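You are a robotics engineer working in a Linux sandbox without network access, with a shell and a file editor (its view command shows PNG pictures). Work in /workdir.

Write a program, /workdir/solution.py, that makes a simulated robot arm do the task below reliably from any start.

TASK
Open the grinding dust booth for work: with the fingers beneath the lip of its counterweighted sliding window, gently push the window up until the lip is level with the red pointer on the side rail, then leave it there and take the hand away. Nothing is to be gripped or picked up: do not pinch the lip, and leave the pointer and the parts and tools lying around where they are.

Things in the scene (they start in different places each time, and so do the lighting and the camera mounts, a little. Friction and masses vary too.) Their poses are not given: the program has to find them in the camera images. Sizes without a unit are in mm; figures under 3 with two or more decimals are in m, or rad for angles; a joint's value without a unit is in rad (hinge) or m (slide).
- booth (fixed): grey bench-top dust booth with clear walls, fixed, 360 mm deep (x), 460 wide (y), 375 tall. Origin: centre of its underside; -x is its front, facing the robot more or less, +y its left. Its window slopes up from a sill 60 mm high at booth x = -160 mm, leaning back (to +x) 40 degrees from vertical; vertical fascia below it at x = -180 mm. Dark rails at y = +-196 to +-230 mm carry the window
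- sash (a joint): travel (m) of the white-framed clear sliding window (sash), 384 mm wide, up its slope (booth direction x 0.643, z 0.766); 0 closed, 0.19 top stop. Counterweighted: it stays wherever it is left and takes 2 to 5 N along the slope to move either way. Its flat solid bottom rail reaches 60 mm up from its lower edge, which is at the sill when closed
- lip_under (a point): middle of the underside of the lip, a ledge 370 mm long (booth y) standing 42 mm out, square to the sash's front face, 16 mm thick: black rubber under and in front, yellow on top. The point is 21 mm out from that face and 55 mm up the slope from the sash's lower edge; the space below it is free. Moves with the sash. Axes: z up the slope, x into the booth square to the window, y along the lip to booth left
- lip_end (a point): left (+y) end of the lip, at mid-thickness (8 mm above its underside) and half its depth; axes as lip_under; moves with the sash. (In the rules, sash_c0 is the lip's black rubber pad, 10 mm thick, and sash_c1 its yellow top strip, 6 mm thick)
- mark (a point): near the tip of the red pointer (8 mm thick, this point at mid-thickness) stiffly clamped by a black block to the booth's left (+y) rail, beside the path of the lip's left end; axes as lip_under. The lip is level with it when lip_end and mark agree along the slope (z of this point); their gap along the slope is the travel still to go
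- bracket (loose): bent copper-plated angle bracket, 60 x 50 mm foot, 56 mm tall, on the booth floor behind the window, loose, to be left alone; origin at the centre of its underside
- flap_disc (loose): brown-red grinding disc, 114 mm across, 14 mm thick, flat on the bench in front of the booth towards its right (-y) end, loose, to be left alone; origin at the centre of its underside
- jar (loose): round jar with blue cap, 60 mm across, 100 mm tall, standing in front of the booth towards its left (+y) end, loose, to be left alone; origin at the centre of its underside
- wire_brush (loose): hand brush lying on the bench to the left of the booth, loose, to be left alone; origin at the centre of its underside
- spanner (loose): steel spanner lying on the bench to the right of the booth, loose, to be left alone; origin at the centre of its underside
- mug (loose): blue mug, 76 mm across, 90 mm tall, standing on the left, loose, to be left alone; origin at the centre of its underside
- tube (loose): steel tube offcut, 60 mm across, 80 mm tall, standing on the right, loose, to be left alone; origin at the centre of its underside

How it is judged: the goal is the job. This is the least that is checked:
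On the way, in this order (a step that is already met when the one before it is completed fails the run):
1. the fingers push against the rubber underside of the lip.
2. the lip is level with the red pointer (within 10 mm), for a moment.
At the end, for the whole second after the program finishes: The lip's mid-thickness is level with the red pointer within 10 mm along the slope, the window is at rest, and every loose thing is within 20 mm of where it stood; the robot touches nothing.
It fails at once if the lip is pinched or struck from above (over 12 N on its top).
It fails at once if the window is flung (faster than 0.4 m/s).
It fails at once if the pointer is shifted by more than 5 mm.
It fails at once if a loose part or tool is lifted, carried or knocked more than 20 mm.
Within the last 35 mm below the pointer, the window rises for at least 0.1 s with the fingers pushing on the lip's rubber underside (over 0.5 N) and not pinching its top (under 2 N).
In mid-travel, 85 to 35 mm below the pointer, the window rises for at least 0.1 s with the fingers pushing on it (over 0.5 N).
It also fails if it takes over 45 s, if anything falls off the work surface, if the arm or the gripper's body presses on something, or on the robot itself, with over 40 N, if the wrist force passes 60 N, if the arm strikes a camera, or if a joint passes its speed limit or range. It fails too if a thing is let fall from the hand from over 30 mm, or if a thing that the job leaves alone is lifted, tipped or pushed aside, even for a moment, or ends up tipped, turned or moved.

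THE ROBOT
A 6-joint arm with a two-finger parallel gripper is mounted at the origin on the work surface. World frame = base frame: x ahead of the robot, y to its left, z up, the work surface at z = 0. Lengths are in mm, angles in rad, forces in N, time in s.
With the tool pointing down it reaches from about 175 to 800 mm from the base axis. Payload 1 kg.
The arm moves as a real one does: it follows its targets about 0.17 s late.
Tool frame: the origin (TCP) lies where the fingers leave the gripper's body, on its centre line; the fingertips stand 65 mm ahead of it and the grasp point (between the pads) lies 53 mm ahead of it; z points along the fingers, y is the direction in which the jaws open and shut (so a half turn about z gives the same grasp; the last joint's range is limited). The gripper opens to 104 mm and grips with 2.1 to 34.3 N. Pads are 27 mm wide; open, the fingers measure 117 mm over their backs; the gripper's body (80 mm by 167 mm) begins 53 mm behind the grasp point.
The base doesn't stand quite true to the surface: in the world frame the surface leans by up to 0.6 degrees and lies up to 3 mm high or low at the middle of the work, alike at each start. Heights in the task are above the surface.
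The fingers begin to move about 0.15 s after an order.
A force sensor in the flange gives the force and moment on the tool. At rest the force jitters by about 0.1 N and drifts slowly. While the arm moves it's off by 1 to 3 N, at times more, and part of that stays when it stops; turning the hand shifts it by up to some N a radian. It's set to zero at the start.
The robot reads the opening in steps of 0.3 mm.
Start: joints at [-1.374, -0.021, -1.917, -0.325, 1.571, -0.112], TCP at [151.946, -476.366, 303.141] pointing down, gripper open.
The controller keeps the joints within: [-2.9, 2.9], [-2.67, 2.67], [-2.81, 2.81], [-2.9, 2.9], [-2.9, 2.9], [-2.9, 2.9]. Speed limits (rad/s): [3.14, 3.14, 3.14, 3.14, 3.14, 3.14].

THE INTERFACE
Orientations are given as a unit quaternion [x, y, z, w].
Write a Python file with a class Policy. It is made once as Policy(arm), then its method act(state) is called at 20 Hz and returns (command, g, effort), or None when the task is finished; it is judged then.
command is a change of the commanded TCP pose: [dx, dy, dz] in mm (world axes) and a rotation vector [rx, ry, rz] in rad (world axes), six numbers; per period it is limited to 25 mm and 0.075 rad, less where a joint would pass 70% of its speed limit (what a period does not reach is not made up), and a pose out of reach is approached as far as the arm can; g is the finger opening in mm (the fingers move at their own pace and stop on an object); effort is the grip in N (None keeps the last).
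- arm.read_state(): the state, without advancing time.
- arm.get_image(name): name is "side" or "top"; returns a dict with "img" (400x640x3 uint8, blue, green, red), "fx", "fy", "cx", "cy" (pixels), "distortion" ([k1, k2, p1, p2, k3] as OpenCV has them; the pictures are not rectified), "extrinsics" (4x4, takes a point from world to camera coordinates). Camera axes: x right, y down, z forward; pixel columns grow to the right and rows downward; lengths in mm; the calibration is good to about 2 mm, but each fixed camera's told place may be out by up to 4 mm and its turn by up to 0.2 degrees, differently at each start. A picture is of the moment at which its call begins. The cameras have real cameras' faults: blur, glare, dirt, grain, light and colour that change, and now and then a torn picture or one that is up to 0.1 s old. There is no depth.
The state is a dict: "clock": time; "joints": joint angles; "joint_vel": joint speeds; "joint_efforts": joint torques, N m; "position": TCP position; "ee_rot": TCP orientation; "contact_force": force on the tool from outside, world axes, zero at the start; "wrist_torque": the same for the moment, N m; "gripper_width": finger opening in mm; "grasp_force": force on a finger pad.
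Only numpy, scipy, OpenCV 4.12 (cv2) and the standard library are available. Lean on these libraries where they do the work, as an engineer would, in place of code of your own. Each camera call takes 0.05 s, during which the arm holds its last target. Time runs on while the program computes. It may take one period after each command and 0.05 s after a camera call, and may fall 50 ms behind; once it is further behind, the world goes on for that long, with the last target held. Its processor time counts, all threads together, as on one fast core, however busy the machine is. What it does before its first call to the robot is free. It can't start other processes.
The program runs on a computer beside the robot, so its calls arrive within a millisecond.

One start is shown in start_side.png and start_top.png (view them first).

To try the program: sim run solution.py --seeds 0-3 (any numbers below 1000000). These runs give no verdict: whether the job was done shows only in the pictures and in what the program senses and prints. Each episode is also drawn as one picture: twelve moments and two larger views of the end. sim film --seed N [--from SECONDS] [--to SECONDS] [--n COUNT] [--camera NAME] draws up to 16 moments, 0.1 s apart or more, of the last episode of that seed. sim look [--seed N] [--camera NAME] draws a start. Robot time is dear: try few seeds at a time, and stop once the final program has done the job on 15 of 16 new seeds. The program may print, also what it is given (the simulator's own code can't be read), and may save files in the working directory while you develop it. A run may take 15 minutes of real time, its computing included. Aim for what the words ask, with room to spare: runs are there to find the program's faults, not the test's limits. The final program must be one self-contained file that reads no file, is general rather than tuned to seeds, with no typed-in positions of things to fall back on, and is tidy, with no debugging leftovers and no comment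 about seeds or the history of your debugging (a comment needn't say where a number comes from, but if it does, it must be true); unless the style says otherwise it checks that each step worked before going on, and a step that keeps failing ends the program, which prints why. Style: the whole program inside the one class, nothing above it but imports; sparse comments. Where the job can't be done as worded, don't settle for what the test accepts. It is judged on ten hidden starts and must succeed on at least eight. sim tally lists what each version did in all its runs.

View /workdir/start_side.png

View /workdir/start_top.png

```bash
cd /workdir; ls -la; sim --help; sim run --help; sim look --help; sim film --help; nproc
```

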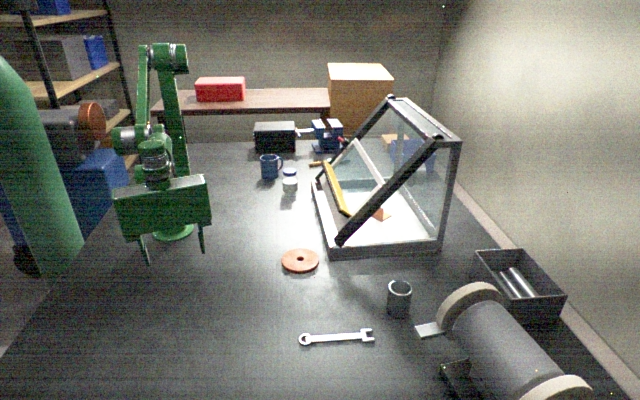

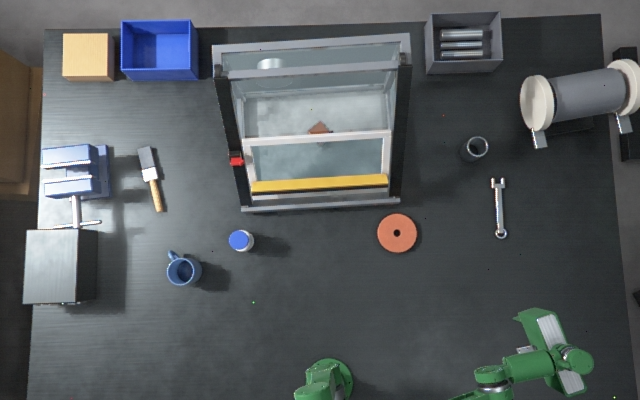

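```text
total 788
drwxr-xr-x  3 agent agent   4096 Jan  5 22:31 .
drwxr-xr-x 23 root  root    4096 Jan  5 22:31 ..
drwxr-xr-x  2 agent agent   4096 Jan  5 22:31 pics
-rw-r--r--  1 agent agent 482631 Jan  1  1970 start_side.png
-rw-r--r--  1 agent agent 307265 Jan  1  1970 start_top.png
usage: sim [-h] {run,look,film,tally} ...

positional arguments:
  {run,look,film,tally}

options:
  -h, --help            show this help message and exit
usage: sim run [-h] [--seeds SEEDS] [--film] program

positional arguments:
  program

options:
  -h, --help     show this help message and exit
  --seeds SEEDS
  --film
usage: sim look [-h] [--seed SEED] [--camera CAMERA]

options:
  -h, --help       show this help message and exit
  --seed SEED
  --camera CAMERA
usage: sim film [-h] [--seed SEED] [--from START] [--to STOP] [--n N]
                [--camera CAMERA]

options:
  -h, --help       show this help message and exit
  --seed SEED
  --from START
  --to STOP
  --n N
  --camera CAMERA
4
```

```bash
cd /workdir; mkdir -p data; cat > cap.py <<'E'
import numpy as np, pickle, os, time
class Policy:
    def __init__(s, arm): s.arm=arm
    def act(s, st):
        d={'state':st,'top':[],'side':[]}
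        for i in range(5):
            for n in ('top','side'): d[n].append(s.arm.get_image(n))
        key=int(abs(d['top'][0]['extrinsics'][0][3])*1000)
        pickle.dump(d,open('data/c%d.pkl'%key,'wb'))
        print(key, st)
        for n in ('top','side'): print({k:v for k,v in d[n][0].items() if k!='img'})
        return None
E
sim run cap.py --seeds 0-7; ls data pics
```

```text
seed 0: ran (1.8 s)
  peaks (forces smoothed over 0.04 s; joint_speed as a share of its limit): {'wrist_N': 0.01, 'joint_speed': 0.0}
  printed:
    2957 {'clock': 0.0, 'joints': array([-1.37416917, -0.02057225, -1.92024285, -0.32016679,  1.57133651,
           -0.11190343]), 'joint_vel': array([ 0.00042295, -0.00063783, -0.00062018, -0.00039444, -0.00050626,
           -0.00048869]), 'joint_efforts': array([  0.06930001, -10.31217006,   9.13647557,  -1.88175494,
            -0.01323243,   0.02651383]), 'position': array([ 151.51631993, -474.76074002,  300.43870973]), 'ee_rot': array([ 0.80735119, -0.5900551 , -0.00302344, -0.00314431]), 'contact_force': array([0., 0., 0.]), 'wrist_torque': array([-7.14959641e-05, -1.00597106e-03,  6.08522354e-04]), 'grasp_force': 0.0, 'gripper_width': 103.65899999999999}
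    {'fx': 500.2, 'fy': 500.2, 'cx': 316.6, 'cy': 198.5, 'distortion': array([0.069, 0.   , 0.   , 0.   , 0.   ]), 'extrinsics': array([[-5.91477376e-03, -9.99975416e-01, -3.76607894e-03,
            -2.95775971e+00],
           [-9.92352030e-01,  6.33396608e-03, -1.23277451e-01,
             5.42961110e+02],
           [ 1.23298275e-01,  3.00811785e-03, -9.92365097e-01,
             1.43410623e+03],
           [ 0.00000000e+00,  0.00000000e+00,  0.00000000e+00,
             1.00000000e+00]])}
    {'fx': 390.7, 'fy': 390.15, 'cx': 324.14, 'cy': 202.49, 'distortion': array([-0.05513,  0.06234, -0.00062,  0.00087, -0.02063]), 'extrinsics': array([[ 9.89780705e-01, -1.42513017e-01,  4.91889864e-03,
            -5.33992669e+02],
           [-6.19206256e-02, -4.60612136e-01, -8.85439042e-01,
             1.20783826e+02],
           [ 1.28452294e-01,  8.76085898e-01, -4.64729500e-01,
             1.31395050e+03],
           [ 0.00000000e+00,  0.00000000e+00,  0.00000000e+00,
             1.00000000e+00]])}
seed 1: ran (1.8 s)
  peaks (forces smoothed over 0.04 s; joint_speed as a share of its limit): {'wrist_N': 0.01, 'joint_speed': 0.0}
  printed:
    18122 {'clock': 0.0, 'joints': array([-1.37414461, -0.02054974, -1.92027709, -0.32019124,  1.57134345,
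           -0.11183848]), 'joint_vel': array([-0.00010251, -0.00026742, -0.00050811, -0.00010982,  0.00095593,
            0.00017432]), 'joint_efforts': array([  0.08364391, -10.39890754,   9.16921333,  -1.87193182,
             0.05986089,   0.06165246]), 'position': array([ 151.52828869, -474.75356311,  300.41425085]), 'ee_rot': array([ 0.8073392 , -0.59007139, -0.00303313, -0.00315766]), 'contact_force': array([0., 0., 0.]), 'wrist_torque': array([0.01165978, 0.00777274, 0.00439353]), 'grasp_force': 0.0, 'gripper_width': 103.65899999999999}
    {'fx': 500.2, 'fy': 500.2, 'cx': 316.6, 'cy': 198.5, 'distortion': array([0.069, 0.   , 0.   , 0.   , 0.   ]), 'extrinsics': array([[-2.01120685e-02, -9.99765459e-01, -8.03316908e-03,
             1.81224443e+01],
           [-9.91264155e-01,  2.09873021e-02, -1.30211014e-01,
             5.41008754e+02],
           [ 1.30349068e-01,  5.34417973e-03, -9.91453761e-01,
             1.45468216e+03],
           [ 0.00000000e+00,  0.00000000e+00,  0.00000000e+00,
             1.00000000e+00]])}
    {'fx': 390.7, 'fy': 390.15, 'cx': 324.14, 'cy': 202.49, 'distortion': array([-0.05513,  0.06234, -0.00062,  0.00087, -0.02063]), 'extrinsics': array([[ 9.86966102e-01, -1.58341872e-01, -2.87361262e-02,
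            -5.24141694e+02],
           [-1.00240069e-01, -4.65194069e-01, -8.79514870e-01,
             1.44443704e+02],
           [ 1.25896156e-01,  8.70931874e-01, -4.75002977e-01,
             1.31047813e+03],
           [ 0.00000000e+00,  0.00000000e+00,  0.00000000e+00,
             1.00000000e+00]])}
seed 2: ran (1.8 s)
  peaks (forces smoothed over 0.04 s; joint_speed as a share of its limit): {'wrist_N': 0.01, 'joint_speed': 0.0}
  printed:
    14836 {'clock': 0.0, 'joints': array([-1.37411156, -0.0205489 , -1.9202613 , -0.32016908,  1.57131673,
           -0.11181878]), 'joint_vel': array([-0.00019727, -0.00074184,  0.00062396,  0.00019596,  0.00058774,
           -0.00104742]), 'joint_efforts': array([ 6.95376306e-02, -1.04572134e+01,  9.13389063e+00, -1.88307357e+00,
           -7.23048644e-03, -4.75913111e-02]), 'position': array([ 151.54048059, -474.75029279,  300.41824028]), 'ee_rot': array([ 0.80734317, -0.59006594, -0.0030449 , -0.00315018]), 'contact_force': array([0., 0., 0.]), 'wrist_torque': array([-0.00017899,  0.00169391,  0.00127737]), 'grasp_force': 0.0, 'gripper_width': 103.65899999999999}
    {'fx': 500.2, 'fy': 500.2, 'cx': 316.6, 'cy': 198.5, 'distortion': array([0.069, 0.   , 0.   , 0.   , 0.   ]), 'extrinsics': array([[ 1.49267538e-02, -9.99737004e-01,  1.74102091e-02,
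            -1.48368423e+01],
           [-9.91833454e-01, -1.70099846e-02, -1.26400393e-01,
             5.45712636e+02],
           [ 1.26663297e-01, -1.53812803e-02, -9.91826510e-01,
             1.45865342e+03],
           [ 0.00000000e+00,  0.00000000e+00,  0.00000000e+00,
             1.00000000e+00]])}
    {'fx': 390.7, 'fy': 390.15, 'cx': 324.14, 'cy': 202.49, 'distortion': array([-0.05513,  0.06234, -0.00062,  0.00087, -0.02063]), 'extrinsics': array([[ 9.88033067e-01, -1.54101196e-01,  6.59400023e-03,
            -5.41176731e+02],
           [-7.02912917e-02, -4.87908584e-01, -8.70059968e-01,
             1.19847891e+02],
           [ 1.37294551e-01,  8.59184518e-01, -4.92901786e-01,
             1.31476588e+03],
           [ 0.00000000e+00,  0.00000000e+00,  0.00000000e+00,
             1.00000000e+00]])}
seed 3: ran (1.8 s)
  peaks (forces smoothed over 0.04 s; joint_speed as a share of its limit): {'wrist_N': 0.01, 'joint_speed': 0.0}
  printed:
    8965 {'clock': 0.0, 'joints': array([-1.37413538, -0.02055332, -1.92028583, -0.32017188,  1.5713765 ,
           -0.11185142]), 'joint_vel': array([-3.22407276e-04, -2.17110125e-05,  2.23915582e-04,  3.47218880e-04,
           -2.27884534e-05, -8.68979820e-04]), 'joint_efforts': array([ 1.41760150e-02, -1.05551731e+01,  9.11898893e+00, -1.80886478e+00,
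            2.39828851e-02, -9.43008599e-03]), 'position': array([ 151.53620307, -474.74599476,  300.40855385]), 'ee_rot': array([ 0.80734565, -0.59006246, -0.00303097, -0.00317813]), 'contact_force': array([0., 0., 0.]), 'wrist_torque': array([-0.00917909,  0.0014377 ,  0.00699746]), 'grasp_force': 0.0, 'gripper_width': 103.65899999999999}
    {'fx': 500.2, 'fy': 500.2, 'cx': 316.6, 'cy': 198.5, 'distortion': array([0.069, 0.   , 0.   , 0.   , 0.   ]), 'extrinsics': array([[ 2.31942625e-02, -9.99663737e-01, -1.15947545e-02,
             8.96581636e+00],
           [-9.94492848e-01, -2.18854957e-02, -1.02493908e-01,
             5.23448219e+02],
           [ 1.02205686e-01,  1.39081711e-02, -9.94666055e-01,
             1.47125069e+03],
           [ 0.00000000e+00,  0.00000000e+00,  0.00000000e+00,
             1.00000000e+00]])}
    {'fx': 390.7, 'fy': 390.15, 'cx': 324.14, 'cy': 202.49, 'distortion': array([-0.05513,  0.06234, -0.00062,  0.00087, -0.02063]), 'extrinsics': array([[ 9.88577736e-01, -1.50645834e-01,  4.46010469e-03,
            -5.19267403e+02],
           [-6.65295518e-02, -4.62756254e-01, -8.83985559e-01,
             1.27667836e+02],
           [ 1.35232683e-01,  8.73591714e-01, -4.67492930e-01,
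             1.29410071e+03],
           [ 0.00000000e+00,  0.00000000e+00,  0.00000000e+00,
             1.00000000e+00]])}
seed 4: ran (1.8 s)
  peaks (forces smoothed over 0.04 s; joint_speed as a share of its limit): {'wrist_N': 0.01, 'joint_speed': 0.0}
  printed:
    6003 {'clock': 0.0, 'joints': array([-1.37413883, -0.02054871, -1.92026823, -0.32015219,  1.57134857,
           -0.11185309]), 'joint_vel': array([-4.00735886e-05, -2.21433441e-04, -7.53728951e-05, -4.17374613e-04,
           -2.23390648e-04, -3.07943657e-04]), 'joint_efforts': array([  0.05800209, -10.50853524,   9.11869265,  -1.85684276,
            -0.06638527,  -0.03614076]), 'position': array([ 151.5311257 , -474.74943375,  300.41197153]), 'ee_rot': array([ 0.80734516, -0.59006312, -0.00304288, -0.00317012]), 'contact_force': array([0., 0., 0.]), 'wrist_torque': array([ 0.0016283 , -0.00304546,  0.01425127]), 'grasp_force': 0.0, 'gripper_width': 103.65899999999999}
    {'fx': 500.2, 'fy': 500.2, 'cx': 316.6, 'cy': 198.5, 'distortion': array([0.069, 0.   , 0.   , 0.   , 0.   ]), 'extrinsics': array([[ 1.32179741e-02, -9.99782837e-01, -1.61110156e-02,
             6.00363915e+00],
           [-9.91107691e-01, -1.09663432e-02, -1.32609519e-01,
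             5.45623862e+02],
           [ 1.32404042e-01,  1.77205806e-02, -9.91037411e-01,
             1.45764779e+03],
           [ 0.00000000e+00,  0.00000000e+00,  0.00000000e+00,
             1.00000000e+00]])}
    {'fx': 390.7, 'fy': 390.15, 'cx': 324.14, 'cy': 202.49, 'distortion': array([-0.05513,  0.06234, -0.00062,  0.00087, -0.02063]), 'extrinsics': array([[ 9.94044289e-01, -1.08944232e-01, -2.66586548e-03,
            -5.07269504e+02],
           [-5.41239998e-02, -4.72317967e-01, -8.79764929e-01,
             1.20359951e+02],
           [ 9.45861781e-02,  8.74669591e-01, -4.75401475e-01,
             1.35508216e+03],
           [ 0.00000000e+00,  0.00000000e+00,  0.00000000e+00,
             1.00000000e+00]])}
seed 5: ran (1.8 s)
  peaks (forces smoothed over 0.04 s; joint_speed as a share of its limit): {'wrist_N': 0.01, 'joint_speed': 0.0}
  printed:
    4179 {'clock': 0.0, 'joints': array([-1.37413353, -0.02057475, -1.92027462, -0.32020932,  1.57135324,
           -0.11188395]), 'joint_vel': array([ 0.00024945,  0.00040057, -0.00022969, -0.0007564 ,  0.00036151,
           -0.00050064]), 'joint_efforts': array([  0.06454484, -10.6297662 ,   9.05244034,  -1.82635571,
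            -0.0841384 ,   0.03085044]), 'position': array([ 151.53508508, -474.75250568,  300.4307576 ]), 'ee_rot': array([ 0.80735596, -0.59004863, -0.00301298, -0.0031459 ]), 'contact_force': array([0., 0., 0.]), 'wrist_torque': array([-0.01371529, -0.00482382, -0.00117011]), 'grasp_force': 0.0, 'gripper_width': 103.65899999999999}
    {'fx': 500.2, 'fy': 500.2, 'cx': 316.6, 'cy': 198.5, 'distortion': array([0.069, 0.   , 0.   , 0.   , 0.   ]), 'extrinsics': array([[-1.47503293e-02, -9.99856127e-01,  8.37569193e-03,
             4.17943615e+00],
           [-9.92760067e-01,  1.36459742e-02, -1.19336649e-01,
             5.32683404e+02],
           [ 1.19205186e-01, -1.00753074e-02, -9.92818519e-01,
             1.45110400e+03],
           [ 0.00000000e+00,  0.00000000e+00,  0.00000000e+00,
             1.00000000e+00]])}
    {'fx': 390.7, 'fy': 390.15, 'cx': 324.14, 'cy': 202.49, 'distortion': array([-0.05513,  0.06234, -0.00062,  0.00087, -0.02063]), 'extrinsics': array([[ 9.86129451e-01, -1.63667461e-01, -2.75983190e-02,
            -5.15588969e+02],
           [-1.00010751e-01, -4.53222689e-01, -8.85769182e-01,
             1.63682399e+02],
           [ 1.32463409e-01,  8.76243206e-01, -4.63304747e-01,
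             1.31250462e+03],
           [ 0.00000000e+00,  0.00000000e+00,  0.00000000e+00,
             1.00000000e+00]])}
seed 6: ran (1.8 s)
  peaks (forces smoothed over 0.04 s; joint_speed as a share of its limit): {'wrist_N': 0.01, 'joint_speed': 0.0}
  printed:
    15320 {'clock': 0.0, 'joints': array([-1.37417138, -0.02057878, -1.92027551, -0.32018241,  1.57130857,
           -0.11182302]), 'joint_vel': array([-0.0003678 ,  0.00025376,  0.00019674, -0.00047737, -0.00011611,
           -0.00025126]), 'joint_efforts': array([  0.0374337 , -10.51551664,   9.1295142 ,  -1.79485606,
             0.05607324,   0.02963321]), 'position': array([ 151.51006322, -474.75511752,  300.42801983]), 'ee_rot': array([ 0.80732683, -0.5900884 , -0.00303688, -0.00313746]), 'contact_force': array([0., 0., 0.]), 'wrist_torque': array([ 0.0016964 , -0.00917849,  0.00632891]), 'grasp_force': 0.0, 'gripper_width': 103.65899999999999}
    {'fx': 500.2, 'fy': 500.2, 'cx': 316.6, 'cy': 198.5, 'distortion': array([0.069, 0.   , 0.   , 0.   , 0.   ]), 'extrinsics': array([[ 1.19015882e-02, -9.99925243e-01, -2.80378504e-03,
            -1.53204043e+01],
           [-9.93907290e-01, -1.15225988e-02, -1.09615369e-01,
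             5.46416668e+02],
           [ 1.09574867e-01,  4.09129937e-03, -9.93970125e-01,
             1.45385491e+03],
           [ 0.00000000e+00,  0.00000000e+00,  0.00000000e+00,
             1.00000000e+00]])}
    {'fx': 390.7, 'fy': 390.15, 'cx': 324.14, 'cy': 202.49, 'distortion': array([-0.05513,  0.06234, -0.00062,  0.00087, -0.02063]), 'extrinsics': array([[ 9.92623191e-01, -1.19172622e-01,  2.22954642e-02,
            -5.21643750e+02],
           [-3.52504533e-02, -4.59632581e-01, -8.87409317e-01,
             1.23320957e+02],
           [ 1.16002617e-01,  8.80077142e-01, -4.60442848e-01,
             1.32657874e+03],
           [ 0.00000000e+00,  0.00000000e+00,  0.00000000e+00,
             1.00000000e+00]])}
seed 7: ran (1.8 s)
  peaks (forces smoothed over 0.04 s; joint_speed as a share of its limit): {'wrist_N': 0.01, 'joint_speed': 0.0}
  printed:
    3213 {'clock': 0.0, 'joints': array([-1.37416238, -0.02054787, -1.92028074, -0.32021875,  1.57134877,
           -0.111876  ]), 'joint_vel': array([-2.60031976e-04, -3.72664073e-04,  1.80907277e-04, -9.76621164e-06,
            7.57389526e-04, -9.27921053e-04]), 'joint_efforts': array([  0.05628455, -10.44094024,   9.07590114,  -1.73177466,
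            -0.05791384,  -0.09193229]), 'position': array([ 151.52120715, -474.75919726,  300.41587505]), 'ee_rot': array([ 0.80734506, -0.59006345, -0.00302314, -0.00315226]), 'contact_force': array([0., 0., 0.]), 'wrist_torque': array([ 0.01081616, -0.00377006, -0.0099866 ]), 'grasp_force': 0.0, 'gripper_width': 103.65899999999999}
    {'fx': 500.2, 'fy': 500.2, 'cx': 316.6, 'cy': 198.5, 'distortion': array([0.069, 0.   , 0.   , 0.   , 0.   ]), 'extrinsics': array([[ 2.87046733e-02, -9.99475974e-01, -1.49605540e-02,
             3.21343202e+00],
           [-9.90794285e-01, -2.64680819e-02, -1.32763421e-01,
             5.39500473e+02],
           [ 1.32297872e-01,  1.86337620e-02, -9.91034841e-01,
             1.43752150e+03],
           [ 0.00000000e+00,  0.00000000e+00,  0.00000000e+00,
             1.00000000e+00]])}
    {'fx': 390.7, 'fy': 390.15, 'cx': 324.14, 'cy': 202.49, 'distortion': array([-0.05513,  0.06234, -0.00062,  0.00087, -0.02063]), 'extrinsics': array([[ 9.87557859e-01, -1.54245222e-01, -3.06249264e-02,
            -5.03928605e+02],
           [-1.00245330e-01, -4.67433548e-01, -8.78326108e-01,
             1.34312222e+02],
           [ 1.21162488e-01,  8.70467857e-01, -4.77080037e-01,
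             1.33505909e+03],
           [ 0.00000000e+00,  0.00000000e+00,  0.00000000e+00,
             1.00000000e+00]])}
8 run
data:
c14836.pkl
c15320.pkl
c18122.pkl
c2957.pkl
c3213.pkl
c4179.pkl
c6003.pkl
c8965.pkl

pics:
```

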